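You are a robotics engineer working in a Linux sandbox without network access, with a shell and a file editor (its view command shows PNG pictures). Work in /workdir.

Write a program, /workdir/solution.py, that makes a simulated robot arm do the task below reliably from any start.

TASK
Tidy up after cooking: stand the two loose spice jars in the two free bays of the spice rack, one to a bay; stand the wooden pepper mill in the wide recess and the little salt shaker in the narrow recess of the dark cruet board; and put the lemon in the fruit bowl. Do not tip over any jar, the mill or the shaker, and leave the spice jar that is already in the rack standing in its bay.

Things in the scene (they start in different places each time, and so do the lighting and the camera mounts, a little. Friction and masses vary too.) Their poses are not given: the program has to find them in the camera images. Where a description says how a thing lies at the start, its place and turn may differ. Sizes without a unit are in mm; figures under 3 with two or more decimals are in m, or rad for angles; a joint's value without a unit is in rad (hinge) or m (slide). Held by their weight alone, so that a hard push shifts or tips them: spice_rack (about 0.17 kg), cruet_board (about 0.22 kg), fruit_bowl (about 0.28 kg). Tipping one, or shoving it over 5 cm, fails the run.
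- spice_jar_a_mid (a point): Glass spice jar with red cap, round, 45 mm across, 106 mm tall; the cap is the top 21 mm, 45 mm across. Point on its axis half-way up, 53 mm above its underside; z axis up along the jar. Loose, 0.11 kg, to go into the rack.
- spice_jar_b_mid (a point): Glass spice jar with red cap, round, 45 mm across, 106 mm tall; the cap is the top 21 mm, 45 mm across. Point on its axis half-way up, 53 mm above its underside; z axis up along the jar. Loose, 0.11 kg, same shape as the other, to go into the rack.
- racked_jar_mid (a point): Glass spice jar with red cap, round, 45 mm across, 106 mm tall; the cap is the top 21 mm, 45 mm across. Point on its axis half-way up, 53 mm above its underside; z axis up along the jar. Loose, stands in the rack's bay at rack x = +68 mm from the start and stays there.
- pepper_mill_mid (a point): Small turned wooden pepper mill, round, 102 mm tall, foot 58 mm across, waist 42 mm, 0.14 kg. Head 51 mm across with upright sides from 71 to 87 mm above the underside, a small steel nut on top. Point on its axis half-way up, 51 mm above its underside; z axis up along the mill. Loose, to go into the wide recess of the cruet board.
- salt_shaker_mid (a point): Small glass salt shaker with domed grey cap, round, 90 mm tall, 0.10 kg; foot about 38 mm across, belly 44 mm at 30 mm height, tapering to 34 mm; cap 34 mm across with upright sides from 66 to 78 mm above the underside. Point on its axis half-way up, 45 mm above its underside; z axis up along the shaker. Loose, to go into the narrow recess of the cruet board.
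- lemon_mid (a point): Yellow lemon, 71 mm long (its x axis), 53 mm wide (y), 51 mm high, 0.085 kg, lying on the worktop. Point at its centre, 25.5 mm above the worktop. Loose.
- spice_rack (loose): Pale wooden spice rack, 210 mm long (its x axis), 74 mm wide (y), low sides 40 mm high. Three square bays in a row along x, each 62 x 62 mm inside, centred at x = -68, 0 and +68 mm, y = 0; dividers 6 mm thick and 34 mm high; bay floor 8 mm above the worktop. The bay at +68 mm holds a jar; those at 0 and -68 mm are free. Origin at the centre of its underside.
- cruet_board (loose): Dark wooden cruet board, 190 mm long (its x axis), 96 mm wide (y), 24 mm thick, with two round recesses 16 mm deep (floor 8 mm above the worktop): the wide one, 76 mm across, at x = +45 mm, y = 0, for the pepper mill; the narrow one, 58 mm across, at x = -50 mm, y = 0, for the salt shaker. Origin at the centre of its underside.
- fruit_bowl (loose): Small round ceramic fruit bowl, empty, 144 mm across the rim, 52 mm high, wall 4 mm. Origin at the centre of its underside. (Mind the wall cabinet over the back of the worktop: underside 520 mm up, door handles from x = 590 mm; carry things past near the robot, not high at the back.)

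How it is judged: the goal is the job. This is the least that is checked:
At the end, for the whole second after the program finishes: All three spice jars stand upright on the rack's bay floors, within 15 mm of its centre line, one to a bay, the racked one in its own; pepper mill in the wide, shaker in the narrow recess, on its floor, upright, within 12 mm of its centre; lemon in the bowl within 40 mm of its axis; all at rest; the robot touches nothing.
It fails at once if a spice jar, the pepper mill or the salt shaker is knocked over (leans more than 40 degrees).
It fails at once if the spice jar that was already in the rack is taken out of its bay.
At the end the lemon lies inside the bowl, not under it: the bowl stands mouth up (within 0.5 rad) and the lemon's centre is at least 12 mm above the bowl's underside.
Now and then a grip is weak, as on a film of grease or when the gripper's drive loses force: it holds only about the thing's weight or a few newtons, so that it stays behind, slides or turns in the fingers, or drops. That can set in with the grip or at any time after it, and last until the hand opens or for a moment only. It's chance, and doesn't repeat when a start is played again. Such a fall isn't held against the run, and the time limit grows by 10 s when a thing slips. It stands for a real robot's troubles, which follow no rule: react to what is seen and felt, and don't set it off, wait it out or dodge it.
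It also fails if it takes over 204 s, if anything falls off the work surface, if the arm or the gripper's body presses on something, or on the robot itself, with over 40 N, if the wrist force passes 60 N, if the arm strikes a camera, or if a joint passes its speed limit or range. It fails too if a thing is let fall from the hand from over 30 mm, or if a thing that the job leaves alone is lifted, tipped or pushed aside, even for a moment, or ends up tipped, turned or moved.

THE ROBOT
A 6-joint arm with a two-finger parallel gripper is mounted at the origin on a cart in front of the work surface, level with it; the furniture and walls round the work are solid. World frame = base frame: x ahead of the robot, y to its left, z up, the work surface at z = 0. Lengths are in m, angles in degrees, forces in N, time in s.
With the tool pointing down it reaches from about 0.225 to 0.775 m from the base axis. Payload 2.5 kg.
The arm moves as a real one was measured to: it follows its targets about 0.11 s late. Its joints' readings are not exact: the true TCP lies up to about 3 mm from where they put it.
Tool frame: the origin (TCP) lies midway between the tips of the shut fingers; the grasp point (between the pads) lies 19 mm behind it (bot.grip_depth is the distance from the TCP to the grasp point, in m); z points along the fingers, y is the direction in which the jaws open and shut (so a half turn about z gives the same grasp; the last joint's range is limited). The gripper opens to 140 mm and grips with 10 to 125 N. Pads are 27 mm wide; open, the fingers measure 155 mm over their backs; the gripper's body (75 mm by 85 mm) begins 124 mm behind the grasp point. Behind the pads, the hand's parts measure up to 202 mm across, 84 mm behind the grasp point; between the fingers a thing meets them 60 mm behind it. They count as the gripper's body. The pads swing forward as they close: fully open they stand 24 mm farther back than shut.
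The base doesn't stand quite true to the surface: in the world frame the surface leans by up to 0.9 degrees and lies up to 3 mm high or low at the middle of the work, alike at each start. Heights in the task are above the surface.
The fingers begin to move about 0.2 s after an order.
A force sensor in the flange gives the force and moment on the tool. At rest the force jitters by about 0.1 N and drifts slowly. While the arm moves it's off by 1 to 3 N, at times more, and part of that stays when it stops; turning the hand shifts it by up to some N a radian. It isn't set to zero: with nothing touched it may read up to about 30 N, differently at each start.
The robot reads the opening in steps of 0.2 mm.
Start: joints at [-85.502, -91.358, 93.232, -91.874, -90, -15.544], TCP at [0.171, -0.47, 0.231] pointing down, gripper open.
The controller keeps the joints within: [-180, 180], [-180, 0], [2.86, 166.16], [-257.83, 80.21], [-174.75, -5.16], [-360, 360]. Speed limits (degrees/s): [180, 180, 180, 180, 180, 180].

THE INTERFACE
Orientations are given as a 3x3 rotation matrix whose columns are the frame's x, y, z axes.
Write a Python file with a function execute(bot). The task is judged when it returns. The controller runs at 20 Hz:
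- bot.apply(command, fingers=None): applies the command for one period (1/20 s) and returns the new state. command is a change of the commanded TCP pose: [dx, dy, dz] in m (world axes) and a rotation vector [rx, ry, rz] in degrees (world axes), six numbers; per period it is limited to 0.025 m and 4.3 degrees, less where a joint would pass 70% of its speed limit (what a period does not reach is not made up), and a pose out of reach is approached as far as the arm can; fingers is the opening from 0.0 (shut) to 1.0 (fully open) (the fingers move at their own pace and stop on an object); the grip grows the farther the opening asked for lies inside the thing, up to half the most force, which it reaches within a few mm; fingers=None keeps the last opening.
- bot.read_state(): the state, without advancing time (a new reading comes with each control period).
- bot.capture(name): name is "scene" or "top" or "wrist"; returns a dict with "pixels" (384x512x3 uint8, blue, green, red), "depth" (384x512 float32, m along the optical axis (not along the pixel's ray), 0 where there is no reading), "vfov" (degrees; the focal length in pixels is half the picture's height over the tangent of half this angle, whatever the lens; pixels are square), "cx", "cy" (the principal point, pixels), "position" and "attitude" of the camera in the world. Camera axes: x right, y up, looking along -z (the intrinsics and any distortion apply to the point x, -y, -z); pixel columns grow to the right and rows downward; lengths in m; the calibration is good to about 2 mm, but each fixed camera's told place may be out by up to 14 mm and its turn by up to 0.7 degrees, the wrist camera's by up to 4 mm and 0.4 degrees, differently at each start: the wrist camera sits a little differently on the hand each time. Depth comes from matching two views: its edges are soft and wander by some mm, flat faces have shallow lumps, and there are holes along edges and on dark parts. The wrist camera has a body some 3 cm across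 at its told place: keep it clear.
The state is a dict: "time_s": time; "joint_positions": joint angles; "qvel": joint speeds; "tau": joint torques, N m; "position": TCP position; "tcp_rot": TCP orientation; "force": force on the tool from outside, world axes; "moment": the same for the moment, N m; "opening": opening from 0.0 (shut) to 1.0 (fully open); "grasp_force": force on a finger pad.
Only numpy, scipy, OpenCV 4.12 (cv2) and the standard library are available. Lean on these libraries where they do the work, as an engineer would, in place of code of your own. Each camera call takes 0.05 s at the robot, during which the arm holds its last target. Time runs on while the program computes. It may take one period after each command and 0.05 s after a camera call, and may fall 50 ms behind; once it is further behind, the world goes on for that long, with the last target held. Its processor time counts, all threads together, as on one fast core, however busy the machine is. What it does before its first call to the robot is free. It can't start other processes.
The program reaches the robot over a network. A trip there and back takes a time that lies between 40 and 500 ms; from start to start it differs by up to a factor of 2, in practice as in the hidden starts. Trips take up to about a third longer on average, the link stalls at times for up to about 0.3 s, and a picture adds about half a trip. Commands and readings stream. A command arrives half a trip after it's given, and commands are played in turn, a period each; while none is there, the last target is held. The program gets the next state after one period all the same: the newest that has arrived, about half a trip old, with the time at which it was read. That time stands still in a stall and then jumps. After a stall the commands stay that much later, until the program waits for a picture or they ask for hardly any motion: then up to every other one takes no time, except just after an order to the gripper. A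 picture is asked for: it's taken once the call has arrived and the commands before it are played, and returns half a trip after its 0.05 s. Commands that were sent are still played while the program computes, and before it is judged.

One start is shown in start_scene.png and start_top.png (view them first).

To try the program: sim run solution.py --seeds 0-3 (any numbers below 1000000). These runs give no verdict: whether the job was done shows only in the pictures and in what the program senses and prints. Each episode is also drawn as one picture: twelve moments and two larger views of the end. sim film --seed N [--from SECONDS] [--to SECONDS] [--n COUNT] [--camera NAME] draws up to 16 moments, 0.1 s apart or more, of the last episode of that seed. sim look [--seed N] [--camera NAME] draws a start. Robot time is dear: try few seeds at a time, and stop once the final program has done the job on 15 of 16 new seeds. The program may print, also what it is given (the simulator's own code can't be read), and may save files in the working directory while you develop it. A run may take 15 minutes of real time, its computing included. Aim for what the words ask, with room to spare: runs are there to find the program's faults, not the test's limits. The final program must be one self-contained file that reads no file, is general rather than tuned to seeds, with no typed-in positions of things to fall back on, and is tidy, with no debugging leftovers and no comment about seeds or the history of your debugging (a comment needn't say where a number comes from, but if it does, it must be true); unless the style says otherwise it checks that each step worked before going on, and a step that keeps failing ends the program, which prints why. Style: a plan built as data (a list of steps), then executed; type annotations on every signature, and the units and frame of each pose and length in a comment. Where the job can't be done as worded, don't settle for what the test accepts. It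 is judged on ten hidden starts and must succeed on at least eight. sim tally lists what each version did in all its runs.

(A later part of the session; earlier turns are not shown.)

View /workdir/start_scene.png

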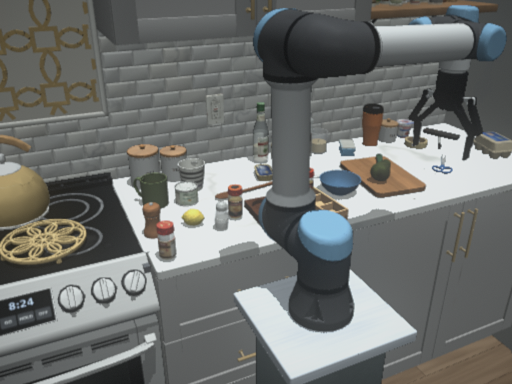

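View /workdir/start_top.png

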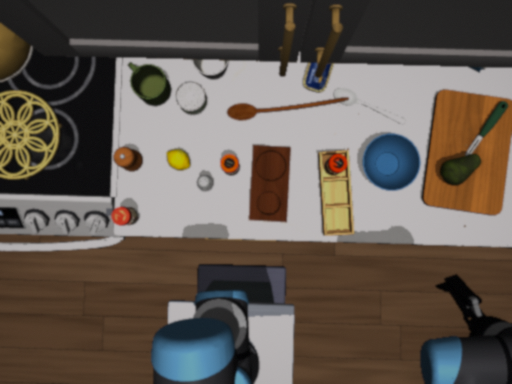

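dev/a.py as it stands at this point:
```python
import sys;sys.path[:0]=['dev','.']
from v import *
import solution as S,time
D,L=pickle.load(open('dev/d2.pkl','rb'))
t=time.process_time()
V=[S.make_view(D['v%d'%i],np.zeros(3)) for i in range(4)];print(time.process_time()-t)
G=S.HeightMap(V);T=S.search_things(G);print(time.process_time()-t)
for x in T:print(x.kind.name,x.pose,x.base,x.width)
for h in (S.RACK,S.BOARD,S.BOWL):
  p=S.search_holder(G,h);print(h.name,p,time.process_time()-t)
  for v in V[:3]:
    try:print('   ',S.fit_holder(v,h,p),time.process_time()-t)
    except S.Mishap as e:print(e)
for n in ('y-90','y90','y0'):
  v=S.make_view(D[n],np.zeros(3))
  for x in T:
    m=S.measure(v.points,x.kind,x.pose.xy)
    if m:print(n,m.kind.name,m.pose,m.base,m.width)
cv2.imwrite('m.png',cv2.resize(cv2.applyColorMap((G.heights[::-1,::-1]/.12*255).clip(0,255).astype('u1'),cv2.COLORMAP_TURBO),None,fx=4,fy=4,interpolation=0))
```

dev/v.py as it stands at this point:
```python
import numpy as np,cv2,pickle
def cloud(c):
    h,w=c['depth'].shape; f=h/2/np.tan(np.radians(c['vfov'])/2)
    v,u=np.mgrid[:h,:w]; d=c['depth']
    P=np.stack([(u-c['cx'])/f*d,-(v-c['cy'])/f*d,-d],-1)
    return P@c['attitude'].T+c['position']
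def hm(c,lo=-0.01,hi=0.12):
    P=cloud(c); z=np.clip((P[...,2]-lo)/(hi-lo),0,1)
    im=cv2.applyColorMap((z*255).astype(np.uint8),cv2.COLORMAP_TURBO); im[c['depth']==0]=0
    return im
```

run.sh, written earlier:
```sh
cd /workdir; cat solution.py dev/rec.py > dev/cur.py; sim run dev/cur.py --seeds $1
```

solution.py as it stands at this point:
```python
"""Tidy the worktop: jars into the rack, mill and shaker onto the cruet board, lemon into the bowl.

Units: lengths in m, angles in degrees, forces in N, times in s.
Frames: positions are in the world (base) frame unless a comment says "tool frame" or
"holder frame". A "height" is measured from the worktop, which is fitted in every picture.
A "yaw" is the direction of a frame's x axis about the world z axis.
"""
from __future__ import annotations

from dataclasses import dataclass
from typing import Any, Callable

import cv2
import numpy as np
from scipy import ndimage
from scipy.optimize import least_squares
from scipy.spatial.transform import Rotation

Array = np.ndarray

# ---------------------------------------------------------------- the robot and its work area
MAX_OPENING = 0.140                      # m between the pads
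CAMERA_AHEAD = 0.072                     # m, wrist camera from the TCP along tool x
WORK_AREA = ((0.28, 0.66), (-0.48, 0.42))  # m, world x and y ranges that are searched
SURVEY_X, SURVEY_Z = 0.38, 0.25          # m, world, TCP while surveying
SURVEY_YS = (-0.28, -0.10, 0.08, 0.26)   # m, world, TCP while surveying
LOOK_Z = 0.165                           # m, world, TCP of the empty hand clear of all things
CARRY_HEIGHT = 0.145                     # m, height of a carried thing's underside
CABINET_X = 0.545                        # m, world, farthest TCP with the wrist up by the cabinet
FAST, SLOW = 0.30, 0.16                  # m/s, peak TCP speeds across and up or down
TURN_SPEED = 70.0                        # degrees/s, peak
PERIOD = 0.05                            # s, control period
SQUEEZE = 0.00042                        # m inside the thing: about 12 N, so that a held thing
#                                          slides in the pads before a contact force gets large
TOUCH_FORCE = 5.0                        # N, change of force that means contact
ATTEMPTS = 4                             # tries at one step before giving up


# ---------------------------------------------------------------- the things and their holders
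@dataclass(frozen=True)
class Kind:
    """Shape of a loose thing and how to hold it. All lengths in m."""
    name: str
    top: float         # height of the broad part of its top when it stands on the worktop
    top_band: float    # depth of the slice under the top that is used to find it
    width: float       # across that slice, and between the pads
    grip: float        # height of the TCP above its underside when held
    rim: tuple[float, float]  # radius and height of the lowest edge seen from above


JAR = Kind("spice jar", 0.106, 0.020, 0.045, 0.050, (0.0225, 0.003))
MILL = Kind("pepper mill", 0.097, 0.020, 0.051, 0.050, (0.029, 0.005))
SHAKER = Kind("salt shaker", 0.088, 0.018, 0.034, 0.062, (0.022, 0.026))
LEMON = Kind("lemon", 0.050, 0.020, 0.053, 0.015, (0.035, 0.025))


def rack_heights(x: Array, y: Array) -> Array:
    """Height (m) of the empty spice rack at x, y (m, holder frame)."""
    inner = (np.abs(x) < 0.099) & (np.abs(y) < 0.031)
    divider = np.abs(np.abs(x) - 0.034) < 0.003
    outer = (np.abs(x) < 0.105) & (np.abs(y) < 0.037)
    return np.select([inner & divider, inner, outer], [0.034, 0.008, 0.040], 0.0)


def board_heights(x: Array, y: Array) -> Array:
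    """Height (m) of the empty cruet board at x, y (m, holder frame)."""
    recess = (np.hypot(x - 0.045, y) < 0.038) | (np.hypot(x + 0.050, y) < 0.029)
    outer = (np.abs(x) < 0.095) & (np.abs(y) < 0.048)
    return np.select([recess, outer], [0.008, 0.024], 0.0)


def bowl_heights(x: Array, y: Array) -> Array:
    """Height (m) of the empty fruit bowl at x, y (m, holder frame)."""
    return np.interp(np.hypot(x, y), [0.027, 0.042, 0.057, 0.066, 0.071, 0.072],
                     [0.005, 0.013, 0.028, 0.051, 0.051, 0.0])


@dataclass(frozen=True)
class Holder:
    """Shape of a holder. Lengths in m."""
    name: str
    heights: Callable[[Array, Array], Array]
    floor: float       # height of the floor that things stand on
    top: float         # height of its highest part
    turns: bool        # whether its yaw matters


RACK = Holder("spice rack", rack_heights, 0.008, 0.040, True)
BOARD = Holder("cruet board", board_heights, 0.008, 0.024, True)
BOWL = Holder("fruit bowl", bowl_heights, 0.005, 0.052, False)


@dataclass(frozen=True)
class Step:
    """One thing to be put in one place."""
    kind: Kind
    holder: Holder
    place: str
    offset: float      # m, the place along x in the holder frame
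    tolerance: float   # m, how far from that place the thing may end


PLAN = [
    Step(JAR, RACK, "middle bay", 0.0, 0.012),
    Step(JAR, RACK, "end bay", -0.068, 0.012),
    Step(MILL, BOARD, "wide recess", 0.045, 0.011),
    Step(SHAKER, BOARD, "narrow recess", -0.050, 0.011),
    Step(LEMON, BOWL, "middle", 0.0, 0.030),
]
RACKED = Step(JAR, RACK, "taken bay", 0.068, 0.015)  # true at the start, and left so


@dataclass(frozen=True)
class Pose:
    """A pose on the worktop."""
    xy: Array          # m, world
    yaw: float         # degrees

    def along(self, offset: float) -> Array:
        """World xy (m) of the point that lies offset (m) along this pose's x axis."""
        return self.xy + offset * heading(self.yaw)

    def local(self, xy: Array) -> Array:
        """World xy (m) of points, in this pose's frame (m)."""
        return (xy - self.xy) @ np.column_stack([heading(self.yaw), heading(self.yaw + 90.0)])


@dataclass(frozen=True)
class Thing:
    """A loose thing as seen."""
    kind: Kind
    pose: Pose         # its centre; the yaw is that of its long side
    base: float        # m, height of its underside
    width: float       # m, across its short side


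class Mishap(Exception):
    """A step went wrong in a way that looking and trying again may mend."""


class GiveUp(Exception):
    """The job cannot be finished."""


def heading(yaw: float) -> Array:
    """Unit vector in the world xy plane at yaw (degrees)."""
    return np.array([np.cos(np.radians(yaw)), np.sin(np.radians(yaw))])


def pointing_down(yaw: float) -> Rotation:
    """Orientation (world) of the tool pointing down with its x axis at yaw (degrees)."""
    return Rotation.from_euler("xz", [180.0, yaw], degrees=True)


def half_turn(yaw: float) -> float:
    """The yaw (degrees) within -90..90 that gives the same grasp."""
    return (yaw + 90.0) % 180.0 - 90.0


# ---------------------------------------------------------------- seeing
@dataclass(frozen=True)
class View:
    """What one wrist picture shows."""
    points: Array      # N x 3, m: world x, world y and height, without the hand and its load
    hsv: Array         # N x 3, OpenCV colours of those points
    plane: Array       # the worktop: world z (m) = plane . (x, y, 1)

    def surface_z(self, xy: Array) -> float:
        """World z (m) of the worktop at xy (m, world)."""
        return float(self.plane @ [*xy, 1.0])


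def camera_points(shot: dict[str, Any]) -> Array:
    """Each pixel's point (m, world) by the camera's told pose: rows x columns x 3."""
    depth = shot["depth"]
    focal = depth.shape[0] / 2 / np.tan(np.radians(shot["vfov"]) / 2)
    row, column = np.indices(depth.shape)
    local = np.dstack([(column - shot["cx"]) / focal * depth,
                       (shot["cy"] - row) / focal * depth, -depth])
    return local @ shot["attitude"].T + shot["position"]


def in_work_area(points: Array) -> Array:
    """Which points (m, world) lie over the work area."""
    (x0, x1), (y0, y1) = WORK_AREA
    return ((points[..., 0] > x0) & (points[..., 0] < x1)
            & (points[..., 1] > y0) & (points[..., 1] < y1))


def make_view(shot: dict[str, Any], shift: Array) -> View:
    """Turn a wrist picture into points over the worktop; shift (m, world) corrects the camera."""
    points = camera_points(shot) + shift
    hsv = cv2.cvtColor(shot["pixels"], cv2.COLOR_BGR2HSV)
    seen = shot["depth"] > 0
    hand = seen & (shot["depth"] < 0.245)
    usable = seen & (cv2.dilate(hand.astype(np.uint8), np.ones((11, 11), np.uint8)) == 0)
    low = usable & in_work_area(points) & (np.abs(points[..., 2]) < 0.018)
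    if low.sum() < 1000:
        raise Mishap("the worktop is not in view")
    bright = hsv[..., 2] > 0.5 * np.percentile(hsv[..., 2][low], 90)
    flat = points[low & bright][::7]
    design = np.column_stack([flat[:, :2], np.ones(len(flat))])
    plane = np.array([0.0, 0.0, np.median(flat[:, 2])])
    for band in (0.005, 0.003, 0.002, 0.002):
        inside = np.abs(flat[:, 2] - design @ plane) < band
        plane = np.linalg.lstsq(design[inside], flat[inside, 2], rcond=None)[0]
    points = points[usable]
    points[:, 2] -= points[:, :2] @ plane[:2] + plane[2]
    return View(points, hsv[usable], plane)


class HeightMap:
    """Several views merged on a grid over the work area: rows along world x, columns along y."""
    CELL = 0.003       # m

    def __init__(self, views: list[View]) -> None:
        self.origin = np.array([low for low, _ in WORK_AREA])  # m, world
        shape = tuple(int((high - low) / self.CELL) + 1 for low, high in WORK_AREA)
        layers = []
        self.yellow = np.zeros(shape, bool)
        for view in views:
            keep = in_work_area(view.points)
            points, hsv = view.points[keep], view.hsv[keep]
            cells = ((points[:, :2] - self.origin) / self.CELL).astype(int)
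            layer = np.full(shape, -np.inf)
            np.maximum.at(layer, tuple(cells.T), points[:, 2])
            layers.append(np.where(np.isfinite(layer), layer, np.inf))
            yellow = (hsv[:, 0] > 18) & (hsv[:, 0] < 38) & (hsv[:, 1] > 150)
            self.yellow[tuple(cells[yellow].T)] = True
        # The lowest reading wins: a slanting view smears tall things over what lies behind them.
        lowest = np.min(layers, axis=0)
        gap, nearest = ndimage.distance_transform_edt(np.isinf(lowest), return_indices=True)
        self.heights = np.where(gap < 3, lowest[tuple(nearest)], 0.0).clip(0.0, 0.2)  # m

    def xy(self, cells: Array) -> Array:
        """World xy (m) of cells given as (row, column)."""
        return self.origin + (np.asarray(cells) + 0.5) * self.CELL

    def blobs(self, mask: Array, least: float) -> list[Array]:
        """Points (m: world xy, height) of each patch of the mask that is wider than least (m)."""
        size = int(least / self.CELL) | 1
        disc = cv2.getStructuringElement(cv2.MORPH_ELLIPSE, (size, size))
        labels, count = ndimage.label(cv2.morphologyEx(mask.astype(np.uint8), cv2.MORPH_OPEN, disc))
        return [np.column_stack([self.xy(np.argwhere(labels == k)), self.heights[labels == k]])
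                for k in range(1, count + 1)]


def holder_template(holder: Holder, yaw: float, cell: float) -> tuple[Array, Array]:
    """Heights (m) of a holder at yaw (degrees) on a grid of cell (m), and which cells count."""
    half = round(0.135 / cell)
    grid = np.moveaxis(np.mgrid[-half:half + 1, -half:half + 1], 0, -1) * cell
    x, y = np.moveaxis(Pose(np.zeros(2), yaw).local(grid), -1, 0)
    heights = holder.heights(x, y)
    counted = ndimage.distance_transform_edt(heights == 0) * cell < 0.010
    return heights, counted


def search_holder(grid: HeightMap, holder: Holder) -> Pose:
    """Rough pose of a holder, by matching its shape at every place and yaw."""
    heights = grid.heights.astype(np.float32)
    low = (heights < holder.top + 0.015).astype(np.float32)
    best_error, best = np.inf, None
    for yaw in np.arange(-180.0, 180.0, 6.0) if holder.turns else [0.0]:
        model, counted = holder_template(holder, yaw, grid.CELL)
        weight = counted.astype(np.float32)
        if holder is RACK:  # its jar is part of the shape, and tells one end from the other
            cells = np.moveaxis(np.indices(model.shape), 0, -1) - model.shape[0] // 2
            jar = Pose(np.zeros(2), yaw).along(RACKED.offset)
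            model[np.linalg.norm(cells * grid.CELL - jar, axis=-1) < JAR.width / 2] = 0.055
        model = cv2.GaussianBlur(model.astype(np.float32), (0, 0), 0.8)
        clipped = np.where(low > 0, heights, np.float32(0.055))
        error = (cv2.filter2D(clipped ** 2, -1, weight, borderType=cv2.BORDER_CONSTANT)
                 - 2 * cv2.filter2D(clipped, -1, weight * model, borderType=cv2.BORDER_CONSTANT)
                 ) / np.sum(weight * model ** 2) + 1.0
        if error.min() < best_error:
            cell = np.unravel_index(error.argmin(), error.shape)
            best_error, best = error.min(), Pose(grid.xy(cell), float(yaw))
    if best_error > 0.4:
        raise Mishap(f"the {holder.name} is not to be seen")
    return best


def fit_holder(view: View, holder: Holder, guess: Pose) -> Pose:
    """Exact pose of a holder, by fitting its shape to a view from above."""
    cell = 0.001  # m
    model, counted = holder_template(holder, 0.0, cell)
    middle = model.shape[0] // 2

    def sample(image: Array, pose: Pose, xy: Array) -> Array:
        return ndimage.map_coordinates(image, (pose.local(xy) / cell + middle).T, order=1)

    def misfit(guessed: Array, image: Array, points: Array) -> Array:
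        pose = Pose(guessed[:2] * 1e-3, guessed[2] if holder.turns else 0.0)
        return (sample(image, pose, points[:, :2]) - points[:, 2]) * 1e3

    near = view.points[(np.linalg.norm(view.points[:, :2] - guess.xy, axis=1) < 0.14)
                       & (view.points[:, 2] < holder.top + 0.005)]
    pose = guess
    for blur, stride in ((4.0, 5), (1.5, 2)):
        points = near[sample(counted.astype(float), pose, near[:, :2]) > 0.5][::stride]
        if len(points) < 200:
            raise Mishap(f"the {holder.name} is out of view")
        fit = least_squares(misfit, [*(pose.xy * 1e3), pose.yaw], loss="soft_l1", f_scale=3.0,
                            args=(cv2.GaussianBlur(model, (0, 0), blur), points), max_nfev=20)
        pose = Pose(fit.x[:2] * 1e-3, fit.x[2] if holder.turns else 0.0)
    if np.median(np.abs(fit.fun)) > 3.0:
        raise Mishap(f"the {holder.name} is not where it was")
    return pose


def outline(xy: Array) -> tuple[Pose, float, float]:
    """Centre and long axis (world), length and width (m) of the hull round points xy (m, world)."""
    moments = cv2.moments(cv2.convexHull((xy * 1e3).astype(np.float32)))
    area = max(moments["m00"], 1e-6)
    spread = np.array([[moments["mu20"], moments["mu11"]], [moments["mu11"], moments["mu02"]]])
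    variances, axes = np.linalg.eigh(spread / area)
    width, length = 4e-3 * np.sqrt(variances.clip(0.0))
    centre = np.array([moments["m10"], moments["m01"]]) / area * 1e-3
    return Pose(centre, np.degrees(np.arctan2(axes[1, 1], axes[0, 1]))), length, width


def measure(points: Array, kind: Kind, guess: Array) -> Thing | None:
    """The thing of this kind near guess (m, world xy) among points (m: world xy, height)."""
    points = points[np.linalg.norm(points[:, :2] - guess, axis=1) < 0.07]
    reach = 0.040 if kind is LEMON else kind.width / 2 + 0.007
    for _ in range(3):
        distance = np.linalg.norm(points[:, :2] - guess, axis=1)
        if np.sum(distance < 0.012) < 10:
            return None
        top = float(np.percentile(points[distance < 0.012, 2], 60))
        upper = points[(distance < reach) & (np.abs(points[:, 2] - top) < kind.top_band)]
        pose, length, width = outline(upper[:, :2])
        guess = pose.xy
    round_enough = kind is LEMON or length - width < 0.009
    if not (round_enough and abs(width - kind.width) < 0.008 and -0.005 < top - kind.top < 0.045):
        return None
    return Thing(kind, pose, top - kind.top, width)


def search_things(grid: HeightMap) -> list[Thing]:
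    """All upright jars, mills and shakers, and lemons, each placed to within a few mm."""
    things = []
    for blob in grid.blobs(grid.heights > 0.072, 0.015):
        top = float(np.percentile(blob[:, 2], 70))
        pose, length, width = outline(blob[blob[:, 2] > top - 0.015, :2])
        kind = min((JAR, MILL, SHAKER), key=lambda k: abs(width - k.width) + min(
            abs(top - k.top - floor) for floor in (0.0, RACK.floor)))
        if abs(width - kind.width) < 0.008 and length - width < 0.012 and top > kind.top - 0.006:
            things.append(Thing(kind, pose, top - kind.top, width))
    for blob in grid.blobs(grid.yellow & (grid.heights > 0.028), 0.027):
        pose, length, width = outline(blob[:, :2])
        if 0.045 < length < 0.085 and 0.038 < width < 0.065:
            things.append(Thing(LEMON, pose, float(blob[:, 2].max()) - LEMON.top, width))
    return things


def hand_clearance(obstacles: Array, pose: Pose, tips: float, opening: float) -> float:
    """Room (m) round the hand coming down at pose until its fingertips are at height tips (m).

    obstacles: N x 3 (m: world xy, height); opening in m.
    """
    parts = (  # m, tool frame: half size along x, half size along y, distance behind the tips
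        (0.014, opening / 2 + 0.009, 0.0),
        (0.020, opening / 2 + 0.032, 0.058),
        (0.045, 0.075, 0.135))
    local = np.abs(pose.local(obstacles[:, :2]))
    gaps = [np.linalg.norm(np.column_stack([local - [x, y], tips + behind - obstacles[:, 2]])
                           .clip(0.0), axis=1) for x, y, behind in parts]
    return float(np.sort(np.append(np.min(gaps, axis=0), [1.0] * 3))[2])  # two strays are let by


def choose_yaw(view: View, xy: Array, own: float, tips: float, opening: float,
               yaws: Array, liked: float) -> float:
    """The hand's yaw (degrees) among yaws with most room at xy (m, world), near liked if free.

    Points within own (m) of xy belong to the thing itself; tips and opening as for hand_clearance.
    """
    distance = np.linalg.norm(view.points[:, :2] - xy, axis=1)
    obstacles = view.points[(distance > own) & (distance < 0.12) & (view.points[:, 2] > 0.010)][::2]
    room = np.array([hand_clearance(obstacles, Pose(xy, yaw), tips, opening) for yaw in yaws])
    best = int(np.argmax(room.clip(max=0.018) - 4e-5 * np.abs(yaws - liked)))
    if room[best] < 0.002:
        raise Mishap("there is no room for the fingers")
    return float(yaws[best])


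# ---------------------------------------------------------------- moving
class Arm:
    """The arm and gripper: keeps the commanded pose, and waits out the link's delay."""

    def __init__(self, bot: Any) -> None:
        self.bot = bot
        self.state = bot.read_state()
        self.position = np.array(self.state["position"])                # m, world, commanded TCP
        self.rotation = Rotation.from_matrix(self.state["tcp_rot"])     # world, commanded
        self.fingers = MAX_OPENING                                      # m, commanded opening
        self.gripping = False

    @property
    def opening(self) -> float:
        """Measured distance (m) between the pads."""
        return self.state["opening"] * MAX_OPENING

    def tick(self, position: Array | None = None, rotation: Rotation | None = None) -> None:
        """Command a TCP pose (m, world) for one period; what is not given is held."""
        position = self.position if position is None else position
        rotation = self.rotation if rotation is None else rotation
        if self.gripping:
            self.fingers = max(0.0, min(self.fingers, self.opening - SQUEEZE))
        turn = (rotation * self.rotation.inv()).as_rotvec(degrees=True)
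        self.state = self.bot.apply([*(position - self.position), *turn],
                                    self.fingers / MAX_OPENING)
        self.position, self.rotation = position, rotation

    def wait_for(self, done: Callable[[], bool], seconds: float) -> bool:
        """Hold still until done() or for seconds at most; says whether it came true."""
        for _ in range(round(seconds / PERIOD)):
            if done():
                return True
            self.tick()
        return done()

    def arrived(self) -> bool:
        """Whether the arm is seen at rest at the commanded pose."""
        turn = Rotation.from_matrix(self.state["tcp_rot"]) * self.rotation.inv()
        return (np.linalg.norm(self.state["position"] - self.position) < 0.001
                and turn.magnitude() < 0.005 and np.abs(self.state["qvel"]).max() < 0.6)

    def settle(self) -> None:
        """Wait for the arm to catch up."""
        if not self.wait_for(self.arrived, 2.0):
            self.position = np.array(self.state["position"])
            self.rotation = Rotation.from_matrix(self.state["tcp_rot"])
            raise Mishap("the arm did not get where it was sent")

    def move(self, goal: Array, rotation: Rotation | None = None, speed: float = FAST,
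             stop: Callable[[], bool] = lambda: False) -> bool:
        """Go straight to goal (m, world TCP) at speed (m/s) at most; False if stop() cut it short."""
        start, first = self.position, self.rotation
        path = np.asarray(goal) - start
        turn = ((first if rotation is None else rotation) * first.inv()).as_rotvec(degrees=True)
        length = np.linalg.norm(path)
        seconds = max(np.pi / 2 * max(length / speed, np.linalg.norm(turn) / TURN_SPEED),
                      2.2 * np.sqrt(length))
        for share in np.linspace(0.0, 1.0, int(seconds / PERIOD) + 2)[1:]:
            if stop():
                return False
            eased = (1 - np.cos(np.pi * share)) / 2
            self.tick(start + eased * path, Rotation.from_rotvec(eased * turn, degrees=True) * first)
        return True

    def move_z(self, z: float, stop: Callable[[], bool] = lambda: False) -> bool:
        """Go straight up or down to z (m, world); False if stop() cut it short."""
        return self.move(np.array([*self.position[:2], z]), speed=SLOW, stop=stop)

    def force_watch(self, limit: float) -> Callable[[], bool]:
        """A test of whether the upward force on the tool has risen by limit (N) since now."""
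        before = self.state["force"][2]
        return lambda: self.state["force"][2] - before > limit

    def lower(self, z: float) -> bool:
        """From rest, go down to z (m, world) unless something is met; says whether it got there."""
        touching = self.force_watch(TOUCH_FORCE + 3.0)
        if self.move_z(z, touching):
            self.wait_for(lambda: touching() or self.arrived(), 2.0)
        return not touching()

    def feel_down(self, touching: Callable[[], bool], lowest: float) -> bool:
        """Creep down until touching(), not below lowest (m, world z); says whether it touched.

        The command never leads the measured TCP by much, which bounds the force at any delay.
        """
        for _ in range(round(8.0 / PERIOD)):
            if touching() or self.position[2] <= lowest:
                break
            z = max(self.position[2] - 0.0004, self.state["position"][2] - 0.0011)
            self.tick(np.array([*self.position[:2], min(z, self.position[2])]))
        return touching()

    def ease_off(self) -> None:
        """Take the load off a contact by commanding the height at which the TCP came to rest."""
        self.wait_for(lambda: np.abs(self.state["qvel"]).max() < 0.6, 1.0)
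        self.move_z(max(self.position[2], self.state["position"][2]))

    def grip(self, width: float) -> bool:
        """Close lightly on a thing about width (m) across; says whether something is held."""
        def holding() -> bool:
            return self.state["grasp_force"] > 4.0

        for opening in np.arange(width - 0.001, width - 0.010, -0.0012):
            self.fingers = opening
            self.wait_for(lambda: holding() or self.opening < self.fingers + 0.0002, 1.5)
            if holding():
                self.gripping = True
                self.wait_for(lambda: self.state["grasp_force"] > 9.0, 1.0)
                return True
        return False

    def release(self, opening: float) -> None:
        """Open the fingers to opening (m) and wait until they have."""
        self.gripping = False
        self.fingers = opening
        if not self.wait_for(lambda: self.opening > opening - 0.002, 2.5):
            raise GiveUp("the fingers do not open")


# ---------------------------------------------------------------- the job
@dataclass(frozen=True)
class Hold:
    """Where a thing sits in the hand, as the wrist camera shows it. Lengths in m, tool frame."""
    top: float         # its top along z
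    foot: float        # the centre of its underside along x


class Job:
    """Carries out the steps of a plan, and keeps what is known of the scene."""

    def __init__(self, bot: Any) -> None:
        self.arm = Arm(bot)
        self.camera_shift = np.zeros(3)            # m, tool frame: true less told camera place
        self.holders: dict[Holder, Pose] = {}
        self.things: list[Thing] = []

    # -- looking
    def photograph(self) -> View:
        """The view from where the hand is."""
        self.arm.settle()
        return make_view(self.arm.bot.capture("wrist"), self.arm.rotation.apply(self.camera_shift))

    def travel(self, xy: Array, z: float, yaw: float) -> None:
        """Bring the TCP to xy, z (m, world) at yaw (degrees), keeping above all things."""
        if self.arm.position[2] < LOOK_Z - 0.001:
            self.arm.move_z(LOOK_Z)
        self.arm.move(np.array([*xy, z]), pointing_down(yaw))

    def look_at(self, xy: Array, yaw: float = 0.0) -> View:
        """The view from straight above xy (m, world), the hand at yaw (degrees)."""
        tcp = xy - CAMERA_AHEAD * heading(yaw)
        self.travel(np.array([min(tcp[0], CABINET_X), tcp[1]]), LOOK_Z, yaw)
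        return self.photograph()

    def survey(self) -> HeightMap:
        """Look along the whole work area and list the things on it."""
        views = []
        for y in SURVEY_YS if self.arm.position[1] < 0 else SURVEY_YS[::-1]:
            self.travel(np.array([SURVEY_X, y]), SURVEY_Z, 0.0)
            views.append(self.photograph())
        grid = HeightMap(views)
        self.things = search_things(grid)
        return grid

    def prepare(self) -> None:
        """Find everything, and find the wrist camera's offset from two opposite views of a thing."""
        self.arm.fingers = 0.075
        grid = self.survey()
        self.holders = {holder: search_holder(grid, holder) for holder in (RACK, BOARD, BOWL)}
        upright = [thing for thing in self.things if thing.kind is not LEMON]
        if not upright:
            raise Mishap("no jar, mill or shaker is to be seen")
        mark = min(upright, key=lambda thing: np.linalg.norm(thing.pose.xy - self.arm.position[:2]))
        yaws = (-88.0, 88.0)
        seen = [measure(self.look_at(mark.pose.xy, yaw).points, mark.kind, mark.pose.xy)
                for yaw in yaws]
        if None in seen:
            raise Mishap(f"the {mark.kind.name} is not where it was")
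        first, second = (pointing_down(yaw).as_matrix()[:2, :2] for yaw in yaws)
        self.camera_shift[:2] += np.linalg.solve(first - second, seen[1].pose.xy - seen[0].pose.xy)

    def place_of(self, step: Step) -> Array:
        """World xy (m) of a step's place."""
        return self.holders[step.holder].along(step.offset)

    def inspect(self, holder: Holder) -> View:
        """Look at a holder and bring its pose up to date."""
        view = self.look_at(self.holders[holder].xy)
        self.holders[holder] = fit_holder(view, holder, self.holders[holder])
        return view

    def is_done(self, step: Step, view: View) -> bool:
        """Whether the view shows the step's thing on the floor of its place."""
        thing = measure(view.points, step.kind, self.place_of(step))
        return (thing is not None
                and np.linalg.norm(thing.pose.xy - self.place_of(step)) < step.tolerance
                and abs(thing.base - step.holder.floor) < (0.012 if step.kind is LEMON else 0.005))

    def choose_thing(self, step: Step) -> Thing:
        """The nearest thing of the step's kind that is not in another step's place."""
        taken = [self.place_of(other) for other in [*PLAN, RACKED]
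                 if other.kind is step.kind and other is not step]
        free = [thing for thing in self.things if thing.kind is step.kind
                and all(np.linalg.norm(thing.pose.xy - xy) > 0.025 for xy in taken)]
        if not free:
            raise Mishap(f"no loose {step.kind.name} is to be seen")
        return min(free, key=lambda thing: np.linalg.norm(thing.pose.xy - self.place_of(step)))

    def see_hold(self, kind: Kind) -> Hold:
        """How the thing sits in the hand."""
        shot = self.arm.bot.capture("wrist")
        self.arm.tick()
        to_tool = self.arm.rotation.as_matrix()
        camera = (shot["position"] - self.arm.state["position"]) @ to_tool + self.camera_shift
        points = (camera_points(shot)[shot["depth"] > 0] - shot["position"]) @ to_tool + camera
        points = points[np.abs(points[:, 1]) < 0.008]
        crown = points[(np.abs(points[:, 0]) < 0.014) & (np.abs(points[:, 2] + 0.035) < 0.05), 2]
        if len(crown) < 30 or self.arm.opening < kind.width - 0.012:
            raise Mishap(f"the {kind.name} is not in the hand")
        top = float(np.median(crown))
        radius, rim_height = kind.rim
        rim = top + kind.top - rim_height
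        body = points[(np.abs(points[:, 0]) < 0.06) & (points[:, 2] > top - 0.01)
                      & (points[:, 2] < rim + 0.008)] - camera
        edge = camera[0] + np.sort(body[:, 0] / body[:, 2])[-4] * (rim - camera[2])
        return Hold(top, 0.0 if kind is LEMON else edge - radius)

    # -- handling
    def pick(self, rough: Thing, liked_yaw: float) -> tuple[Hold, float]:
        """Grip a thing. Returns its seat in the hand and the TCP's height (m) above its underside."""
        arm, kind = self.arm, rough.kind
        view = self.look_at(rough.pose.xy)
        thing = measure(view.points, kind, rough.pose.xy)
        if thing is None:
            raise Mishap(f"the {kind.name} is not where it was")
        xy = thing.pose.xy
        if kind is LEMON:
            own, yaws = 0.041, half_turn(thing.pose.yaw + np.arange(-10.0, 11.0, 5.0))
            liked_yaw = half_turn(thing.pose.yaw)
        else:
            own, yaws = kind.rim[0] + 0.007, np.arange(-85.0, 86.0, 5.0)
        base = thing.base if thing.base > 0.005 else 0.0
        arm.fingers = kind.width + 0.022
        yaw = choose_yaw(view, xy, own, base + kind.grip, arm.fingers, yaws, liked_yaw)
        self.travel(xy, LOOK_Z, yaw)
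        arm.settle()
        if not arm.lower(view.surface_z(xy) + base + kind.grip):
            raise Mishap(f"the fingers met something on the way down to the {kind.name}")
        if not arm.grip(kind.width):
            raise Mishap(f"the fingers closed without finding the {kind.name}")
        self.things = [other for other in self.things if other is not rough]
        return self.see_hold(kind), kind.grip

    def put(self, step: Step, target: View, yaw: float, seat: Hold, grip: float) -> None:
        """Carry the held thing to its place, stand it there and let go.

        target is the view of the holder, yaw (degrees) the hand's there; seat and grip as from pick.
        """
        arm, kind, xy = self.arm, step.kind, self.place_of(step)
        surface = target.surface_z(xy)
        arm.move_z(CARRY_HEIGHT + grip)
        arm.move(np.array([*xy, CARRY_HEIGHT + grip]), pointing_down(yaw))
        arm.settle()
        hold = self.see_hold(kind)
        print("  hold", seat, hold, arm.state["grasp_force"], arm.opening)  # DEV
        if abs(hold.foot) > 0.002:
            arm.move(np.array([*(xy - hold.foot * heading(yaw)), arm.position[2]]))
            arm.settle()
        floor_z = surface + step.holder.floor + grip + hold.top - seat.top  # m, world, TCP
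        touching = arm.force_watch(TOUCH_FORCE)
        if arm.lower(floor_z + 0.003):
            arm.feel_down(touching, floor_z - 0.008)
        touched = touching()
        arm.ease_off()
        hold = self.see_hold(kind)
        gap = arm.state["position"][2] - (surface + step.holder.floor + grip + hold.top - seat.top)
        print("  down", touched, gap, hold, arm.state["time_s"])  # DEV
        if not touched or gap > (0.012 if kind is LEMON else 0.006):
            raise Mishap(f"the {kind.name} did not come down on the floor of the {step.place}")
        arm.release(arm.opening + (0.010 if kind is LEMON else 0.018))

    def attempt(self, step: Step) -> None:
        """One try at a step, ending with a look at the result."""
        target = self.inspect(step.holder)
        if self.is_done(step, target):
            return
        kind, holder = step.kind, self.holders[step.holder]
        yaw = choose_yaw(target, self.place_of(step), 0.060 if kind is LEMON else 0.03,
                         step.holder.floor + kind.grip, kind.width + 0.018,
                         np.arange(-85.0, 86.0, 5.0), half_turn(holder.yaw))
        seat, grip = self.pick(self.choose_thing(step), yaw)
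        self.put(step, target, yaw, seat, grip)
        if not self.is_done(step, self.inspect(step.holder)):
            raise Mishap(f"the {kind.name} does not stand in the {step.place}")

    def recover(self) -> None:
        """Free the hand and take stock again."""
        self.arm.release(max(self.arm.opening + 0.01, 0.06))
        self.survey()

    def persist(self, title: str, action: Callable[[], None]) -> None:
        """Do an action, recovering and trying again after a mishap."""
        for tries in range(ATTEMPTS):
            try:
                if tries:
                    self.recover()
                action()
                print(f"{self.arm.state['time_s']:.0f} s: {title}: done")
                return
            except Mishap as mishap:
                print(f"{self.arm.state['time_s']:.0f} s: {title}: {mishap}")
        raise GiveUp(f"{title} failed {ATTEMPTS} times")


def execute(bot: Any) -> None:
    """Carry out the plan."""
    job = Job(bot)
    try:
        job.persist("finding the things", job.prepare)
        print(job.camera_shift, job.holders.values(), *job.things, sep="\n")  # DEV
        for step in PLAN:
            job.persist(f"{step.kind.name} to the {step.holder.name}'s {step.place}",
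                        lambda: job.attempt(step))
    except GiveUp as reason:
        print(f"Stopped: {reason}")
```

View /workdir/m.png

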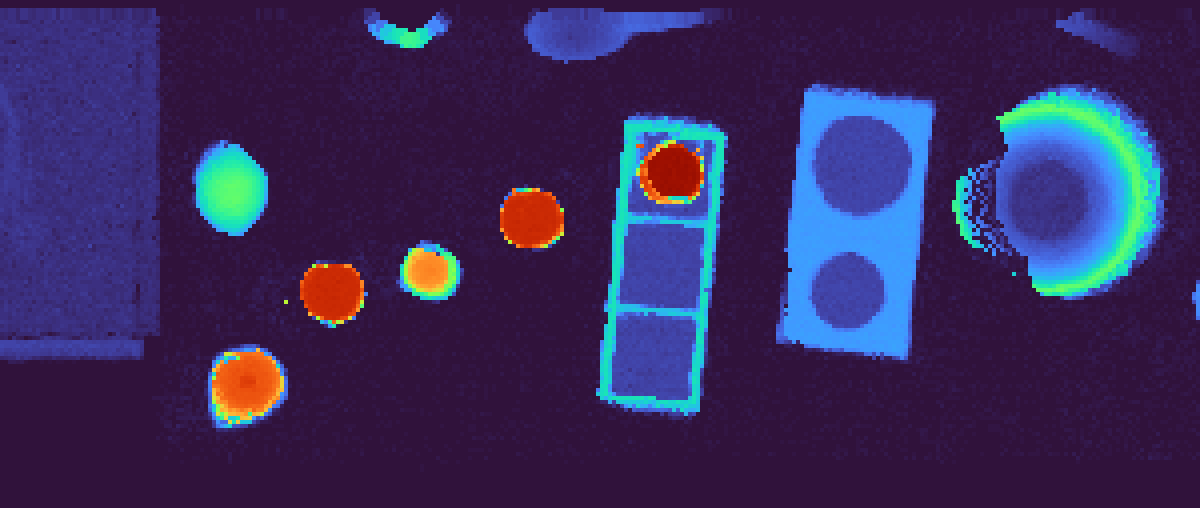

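```bash
cd /workdir; python3 - <<'E'
s=open('solution.py').read()
def rep(a,b):
    global s
    assert s.count(a)==1,a
    s=s.replace(a,b)
rep('''    plane: Array       # the worktop: world z (m) = plane . (x, y, 1)
''','''    plane: Array       # the worktop: world z (m) = plane . (x, y, 1)
    eye: Array         # m, world xy of the camera
''')
rep("return View(points, hsv[usable], plane)",'return View(points, hsv[usable], plane, shot["position"][:2])')
rep('''        self.origin = np.array([low''','''        self.views = views
        self.origin = np.array([low''')
rep("keep = in_work_area(view.points)","keep = in_work_area(view.points) & (np.abs(view.points[:, 1] - view.eye[1]) < 0.2)")
rep('''    def blobs(self''','''    def points_over(self, xy: Array) -> Array:
        """The points (m: world xy, height) of the view that is most nearly above xy (m, world)."""
        return min(self.views, key=lambda view: np.linalg.norm(view.eye - xy)).points

    def blobs(self''')
a=s.index("    things = []\n    for blob in grid.blobs(grid.heights > 0.072");b=s.index("def hand_clearance")
s=s[:a]+'''    def mismatch(thing: Thing) -> float:
        return (abs(thing.width - thing.kind.width)
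                + min(abs(thing.base), abs(thing.base - RACK.floor)))

    tall = grid.blobs(grid.heights > 0.072, 0.015)
    yellow = grid.blobs(grid.yellow & (grid.heights > 0.028), 0.027)
    things = []
    for blobs, kinds in ((tall, (JAR, MILL, SHAKER)), (yellow, (LEMON,))):
        for blob in blobs:
            xy = blob[:, :2].mean(axis=0)
            fits = [thing for kind in kinds if (thing := measure(grid.points_over(xy), kind, xy))]
            if fits:
                things.append(min(fits, key=mismatch))
    return things


'''+s[b:]
rep("""        if np.sum(distance < 0.012) < 10:
            return None
        top = float(np.percentile(points[distance < 0.012, 2], 60))""","""        if np.sum(distance < 0.012) < 10:
            return None
        top = float(np.percentile(points[distance < 0.012, 2], 60, method="nearest"))""")
open('solution.py','w').write(s)
E
python3 dev/a.py | head -7; sh dev/run.sh 2-3
```

```text
0.07565116799999994
0.16211696100000006
pepper mill Pose(xy=array([0.37506258, 0.23482671]), yaw=np.float64(-154.3558521627397)) 0.0009511913906743441 0.047666905926505514
spice jar Pose(xy=array([0.44274701, 0.1697423 ]), yaw=np.float64(94.00854290496387)) 0.000819627042221785 0.04270274988619587
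salt shaker Pose(xy=array([0.45853886, 0.09725996]), yaw=np.float64(-144.43878408670523)) 6.174580239265426e-05 0.032062305486165676
spice jar Pose(xy=array([0.49781523, 0.02125826]), yaw=np.float64(155.80004418653357)) 0.0010220766895969874 0.043273488981062765
spice jar Pose(xy=array([ 0.53161951, -0.08315474]), yaw=np.float64(-166.7777516871949)) 0.008867731134999737 0.04452906659772885
seed 2: ran (78.33 s, 1.4 s of it while the program computed)
  peaks (forces smoothed over 0.04 s; joint_speed as a share of its limit): {'wrist_N': 16.13, 'joint_speed': 0.43}
  printed:
    15 s: finding the things: done
    [ 0.00258205 -0.00069172  0.        ]
    dict_values([Pose(xy=array([ 0.4615, -0.0765]), yaw=-6.0), Pose(xy=array([ 0.4915, -0.2205]), yaw=-6.0), Pose(xy=array([ 0.5125, -0.3675]), yaw=0.0)])
    Thing(kind=Kind(name='pepper mill', top=0.097, top_band=0.02, width=0.051, grip=0.05, rim=(0.029, 0.005)), pose=Pose(xy=array([0.3747908 , 0.23460758]), yaw=np.float64(-159.82490347441373)), base=0.0009051775900939807, width=np.float64(0.04780322244771795))
    Thing(kind=Kind(name='spice jar', top=0.106, top_band=0.02, width=0.045, grip=0.05, rim=(0.0225, 0.003)), pose=Pose(xy=array([0.44314982, 0.16982635]), yaw=np.float64(97.93329447146826)), base=0.0008583426862840693, width=np.float64(0.042444274357434975))
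    Thing(kind=Kind(name='salt shaker', top=0.088, top_band=0.018, width=0.034, grip=0.062, rim=(0.022, 0.026)), pose=Pose(xy=array([0.45873631, 0.09668941]), yaw=np.float64(-175.7475586350461)), base=0.0002554491333618125, width=np.float64(0.03171266148100891))
    Thing(kind=Kind(name='spice jar', top=0.106, top_band=0.02, width=0.045, grip=0.05, rim=(0.0225, 0.003)), pose=Pose(xy=array([0.4980768 , 0.02101746]), yaw=np.float64(150.7914578386625)), base=0.0009082836826460466, width=np.float64(0.04411702148868691))
    Thing(kind=Kind(name='spice jar', top=0.106, top_band=0.02, width=0.045, grip=0.05, rim=(0.0225, 0.003)), pose=Pose(xy=array([ 0.53136733, -0.08317706]), yaw=np.float64(-173.70262549450862)), base=0.009010669186745826, width=np.float64(0.0441038262424282))
    Thing(kind=Kind(name='lemon', top=0.05, top_band=0.02, width=0.053, grip=0.015, rim=(0.035, 0.025)), pose=Pose(xy=array([0.51864956, 0.24637676]), yaw=np.float64(179.25819645455164)), base=0.00031209349786723295, width=np.float64(0.049210171004921845))
      hold Hold(top=-0.05692869052657344, foot=np.float64(0.037154170953746714)) Hold(top=-0.05695734461116786, foot=np.float64(-0.0023509596617592513)) 10.985619403982128 0.044156
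      down True 2.579226159413195e-05 Hold(top=-0.05688567392827901, foot=np.float64(0.027834309736181555)) 29.3667
    32 s: spice jar to the spice rack's middle bay: done
      hold Hold(top=-0.056777415256366454, foot=np.float64(0.03714440979652254)) Hold(top=-0.056797048016548446, foot=np.float64(-0.0023877672657309154)) 11.110233666258864 0.044156
      down True 8.128718291250392e-05 Hold(top=-0.05674069814076163, foot=np.float64(0.027908591589648486)) 45.7
    48 s: spice jar to the spice rack's end bay: the spice rack is not where it was
    58 s: spice jar to the spice rack's end bay: the spice rack is not where it was
    67 s: spice jar to the spice rack's end bay: the spice rack is not where it was
    77 s: spice jar to the spice rack's end bay: the spice rack is not where it was
    Stopped: spice jar to the spice rack's end bay failed 4 times
    /workdir/dev/log_218809000.pkl
seed 3: ran (106.76 s, 1.38 s of it while the program computed)
  peaks (forces smoothed over 0.04 s; joint_speed as a share of its limit): {'wrist_N': 14.88, 'joint_speed': 0.42}
  printed:
    14 s: finding the things: done
    [5.72181694e-05 1.17077074e-03 0.00000000e+00]
    dict_values([Pose(xy=array([ 0.4795, -0.2265]), yaw=0.0), Pose(xy=array([ 0.4315, -0.3945]), yaw=-6.0), Pose(xy=array([ 0.5305, -0.0885]), yaw=0.0)])
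    Thing(kind=Kind(name='salt shaker', top=0.088, top_band=0.018, width=0.034, grip=0.062, rim=(0.022, 0.026)), pose=Pose(xy=array([0.4233212 , 0.24881885]), yaw=np.float64(131.83813961948863)), base=8.50486212877477e-05, width=np.float64(0.03245252622257429))
    Thing(kind=Kind(name='spice jar', top=0.106, top_band=0.02, width=0.045, grip=0.05, rim=(0.0225, 0.003)), pose=Pose(xy=array([0.43586681, 0.02555715]), yaw=np.float64(55.41488406662206)), base=0.0007665040867873146, width=np.float64(0.04365988655523278))
    Thing(kind=Kind(name='spice jar', top=0.106, top_band=0.02, width=0.045, grip=0.05, rim=(0.0225, 0.003)), pose=Pose(xy=array([0.46302434, 0.11672819]), yaw=np.float64(77.94550718413427)), base=0.0009646823559113921, width=np.float64(0.042897103881290394))
    Thing(kind=Kind(name='spice jar', top=0.106, top_band=0.02, width=0.045, grip=0.05, rim=(0.0225, 0.003)), pose=Pose(xy=array([ 0.55003568, -0.22246981]), yaw=np.float64(-139.49627467216104)), base=0.008682309637788266, width=np.float64(0.043358820022672995))
    Thing(kind=Kind(name='pepper mill', top=0.097, top_band=0.02, width=0.051, grip=0.05, rim=(0.029, 0.005)), pose=Pose(xy=array([0.56044836, 0.04113699]), yaw=np.float64(169.75636272385674)), base=0.0006838289395623004, width=np.float64(0.05009960726987386))
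    Thing(kind=Kind(name='lemon', top=0.05, top_band=0.02, width=0.053, grip=0.015, rim=(0.035, 0.025)), pose=Pose(xy=array([0.52459562, 0.21360265]), yaw=np.float64(143.4836008839871)), base=0.0003620219353455689, width=np.float64(0.04818129886454868))
      hold Hold(top=-0.05664831647906998, foot=np.float64(0.037485202207004145)) Hold(top=-0.056554051889654566, foot=np.float64(-0.0019076536976790973)) 11.511547668487765 0.044156
      down True 0.00012174478680867379 Hold(top=-0.056492084432068906, foot=np.float64(0.030081726144077024)) 29.2
    32 s: spice jar to the spice rack's middle bay: done
      hold Hold(top=-0.056660717520318524, foot=np.float64(0.03749359538247679)) Hold(top=-0.056638509734022735, foot=np.float64(-0.0018790630787427487)) 10.299919992685318 0.044156
      down True -0.0001353760079047875 Hold(top=-0.056561685130988054, foot=np.float64(0.03015647786975415)) 45.2167
    47 s: spice jar to the spice rack's end bay: done
      hold Hold(top=-0.04718873608089781, foot=np.float64(0.031056988873292054)) Hold(top=-0.04712397058909479, foot=np.float64(-0.0010755013003004334)) 10.021216443856247 0.050131999999999996
      down True 0.000533489174676112 Hold(top=-0.04709595190360538, foot=np.float64(0.021659156875025332)) 62.9
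    66 s: pepper mill to the cruet board's wide recess: done
      hold Hold(top=-0.02581278215387925, foot=np.float64(-0.0013784869217966372)) Hold(top=-0.02586079637420327, foot=np.float64(-0.0023681364208367264)) 9.889487594991806 0.032868
      down True 0.0001927967132668157 Hold(top=-0.025972400229584358, foot=np.float64(-0.002023374092319896)) 83.0417
    85 s: salt shaker to the cruet board's narrow recess: done
      hold Hold(top=-0.03487759233871776, foot=0.0) Hold(top=-0.034807646637545236, foot=0.0) 9.810215022807824 0.050962
      down True 0.0001685039594459571 Hold(top=-0.03476289069592656, foot=0.0) 102.175
    105 s: lemon to the fruit bowl's middle: done
    /workdir/dev/log_218839482.pkl
seed 2 drawn, picture: /workdir/pics/film_5_2.png
seed 3 drawn, picture: /workdir/pics/film_5_3.png
2 run
```

View /workdir/pics/film_5_3.png

```bash
cd /workdir; cat > dev/a.py <<'E'
import sys;sys.path[:0]=['dev','.']
from v import *
import solution as S,time
np.set_printoptions(precision=4,suppress=True)
ls=S.least_squares
def f(*a,**k):
    r=ls(*a,**k);print('      ',r.x,np.percentile(abs(r.fun),[25,50,75,90]),r.nfev);return r
S.least_squares=f
L,SH=pickle.load(open('dev/log_218809000.pkl','rb'))
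ims=[]
for c,s in SH:
  if abs(c['position'][1]+.076)<.02 and abs(c['position'][0]-.4615)<.01 and s['position'][2]<.17:
    v=S.make_view(c,np.zeros(3));print(s['time_s']);ims.append(np.hstack([c['pixels'],hm(c)]))
    try:
      p=S.fit_holder(v,S.RACK,S.Pose(np.array([.4615,-.0765]),-6))
    except S.Mishap:pass
    for o in (0,-.068):
      m=S.measure(v.points,S.JAR,p.along(o))
      if m:print('  placed',p.local(m.pose.xy)-[o,0],m.base)
cv2.imwrite('m.png',np.vstack(ims[:4:3]))
for c,s in SH:
  if s['grasp_force']>4:
    T=(cloud(c)[c['depth']>0]-s['position'])@s['tcp_rot']*1000
    m=(abs(T[:,1])<5)&(abs(T[:,0])<40)&(abs(T[:,2]+56)<4);print(s['time_s'],np.percentile(T[m,0],[1,99]).mean()+2.58)
E
python3 dev/a.py
```

View /workdir/m.png

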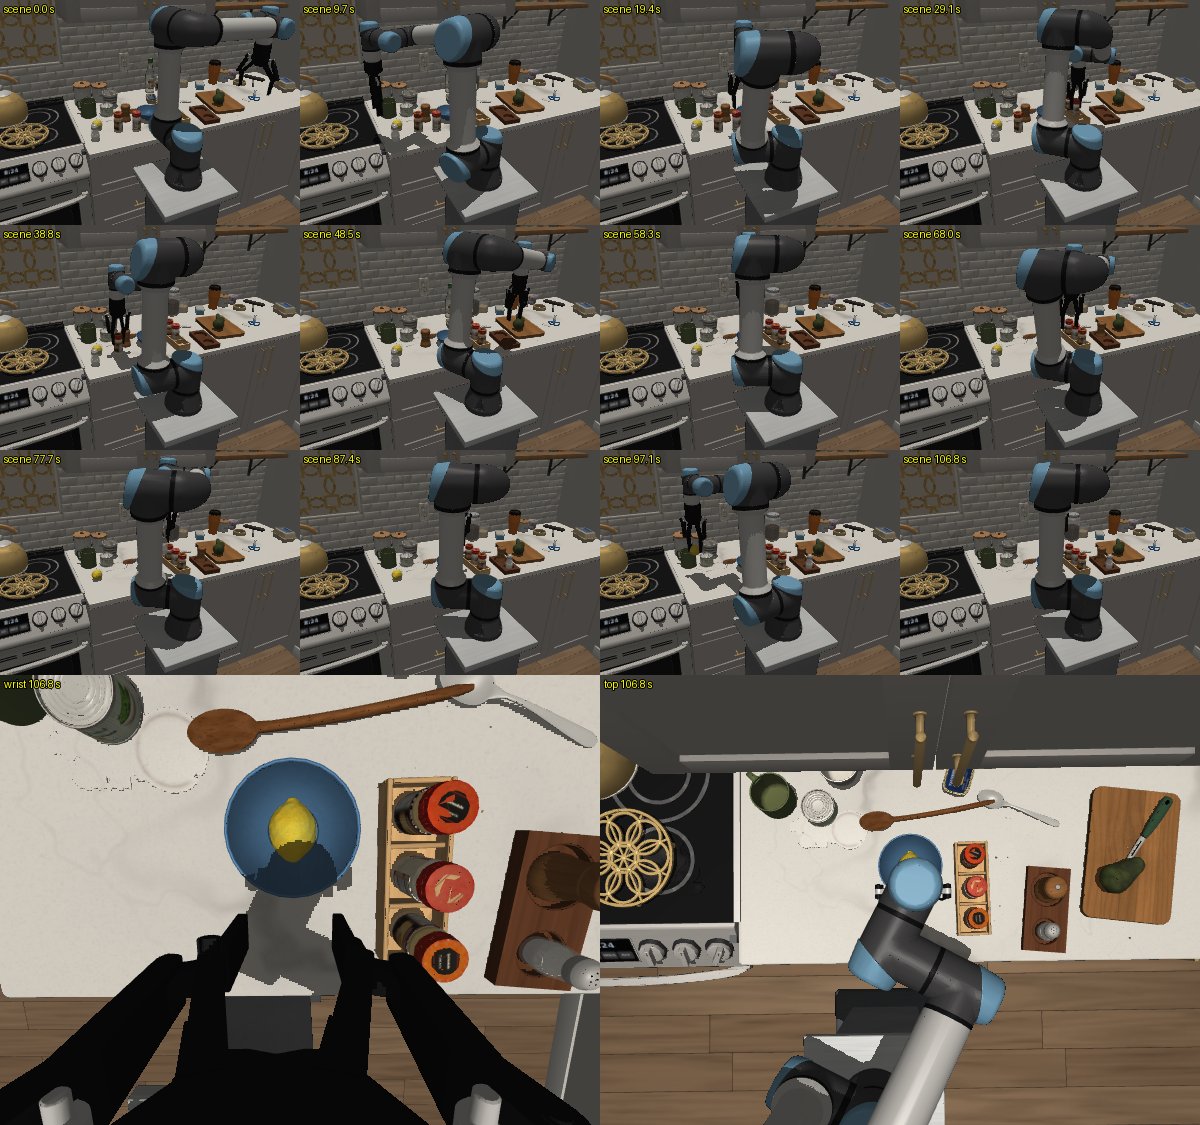

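```text
17.3833
       [460.7576 -76.4304  -5.6981] [ 0.8809  3.6857 11.5288 16.1164] 20
       [460.8432 -76.6579  -5.5759] [ 0.5242  1.3621  5.1019 10.8134] 19
32.175
       [460.574  -76.4725  -5.5684] [ 1.3214  6.3121 13.339  16.8272] 20
       [460.7904 -76.6422  -5.5942] [ 0.668   2.232   6.6584 12.7931] 16
  placed [0.0025 0.0005] 0.008839267454527497
32.5417
       [460.5216 -76.4621  -5.6494] [ 1.2834  6.0293 13.7775 16.6646] 20
       [460.7446 -76.6157  -5.5415] [ 0.7227  2.2737  6.5321 12.913 ] 16
  placed [0.0022 0.0007] 0.008924974567112373
45.65
       [461.8249 -75.1911  -4.8498] [ 0.8788  3.7065  9.7714 16.7328] 20
       [461.5762 -75.474   -4.7187] [0.4286 1.1302 5.579  9.2356] 20
48.2083
       [461.1519 -76.4392  -5.6174] [ 2.158   8.0443 14.4835 17.1664] 20
       [461.1572 -76.6644  -5.5214] [ 1.0487  3.2394  7.6525 14.4994] 15
  placed [ 0.0017 -0.0008] 0.008904435235031483
  placed [ 0.0003 -0.0001] 0.008987976121125854
57.7917
       [461.2106 -76.5419  -5.5516] [ 2.2967  8.4174 14.9591 17.3344] 19
       [461.3063 -76.7516  -5.5477] [ 0.9957  3.2626  7.7729 14.0345] 14
  placed [ 0.0017 -0.0007] 0.008918333897073541
  placed [ 0.0002 -0.0002] 0.008960608698951697
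67.3083
       [461.012  -76.6146  -5.5422] [ 2.1438  8.3171 14.6638 17.2259] 16
       [461.1825 -76.7631  -5.5586] [ 1.0185  3.1938  7.8243 14.6542] 16
  placed [ 0.0017 -0.0007] 0.00899987631580118
  placed [ 0.0006 -0.0004] 0.00900244395484548
76.8
       [460.9497 -76.5834  -5.5669] [ 2.3582  8.3302 14.6362 17.2165] 18
       [461.1539 -76.719   -5.4847] [ 1.0259  3.112   7.5715 14.5723] 15
  placed [ 0.0016 -0.001 ] 0.00887615569024175
  placed [ 0.0006 -0.    ] 0.008970763162236078
22.7417 0.9196442961448081
25.65 0.8064293312475517
29.3167 1.2031047937551271
38.525 0.8996099187658348
41.9833 0.9437412782497212
45.65 1.1688350657787208
```

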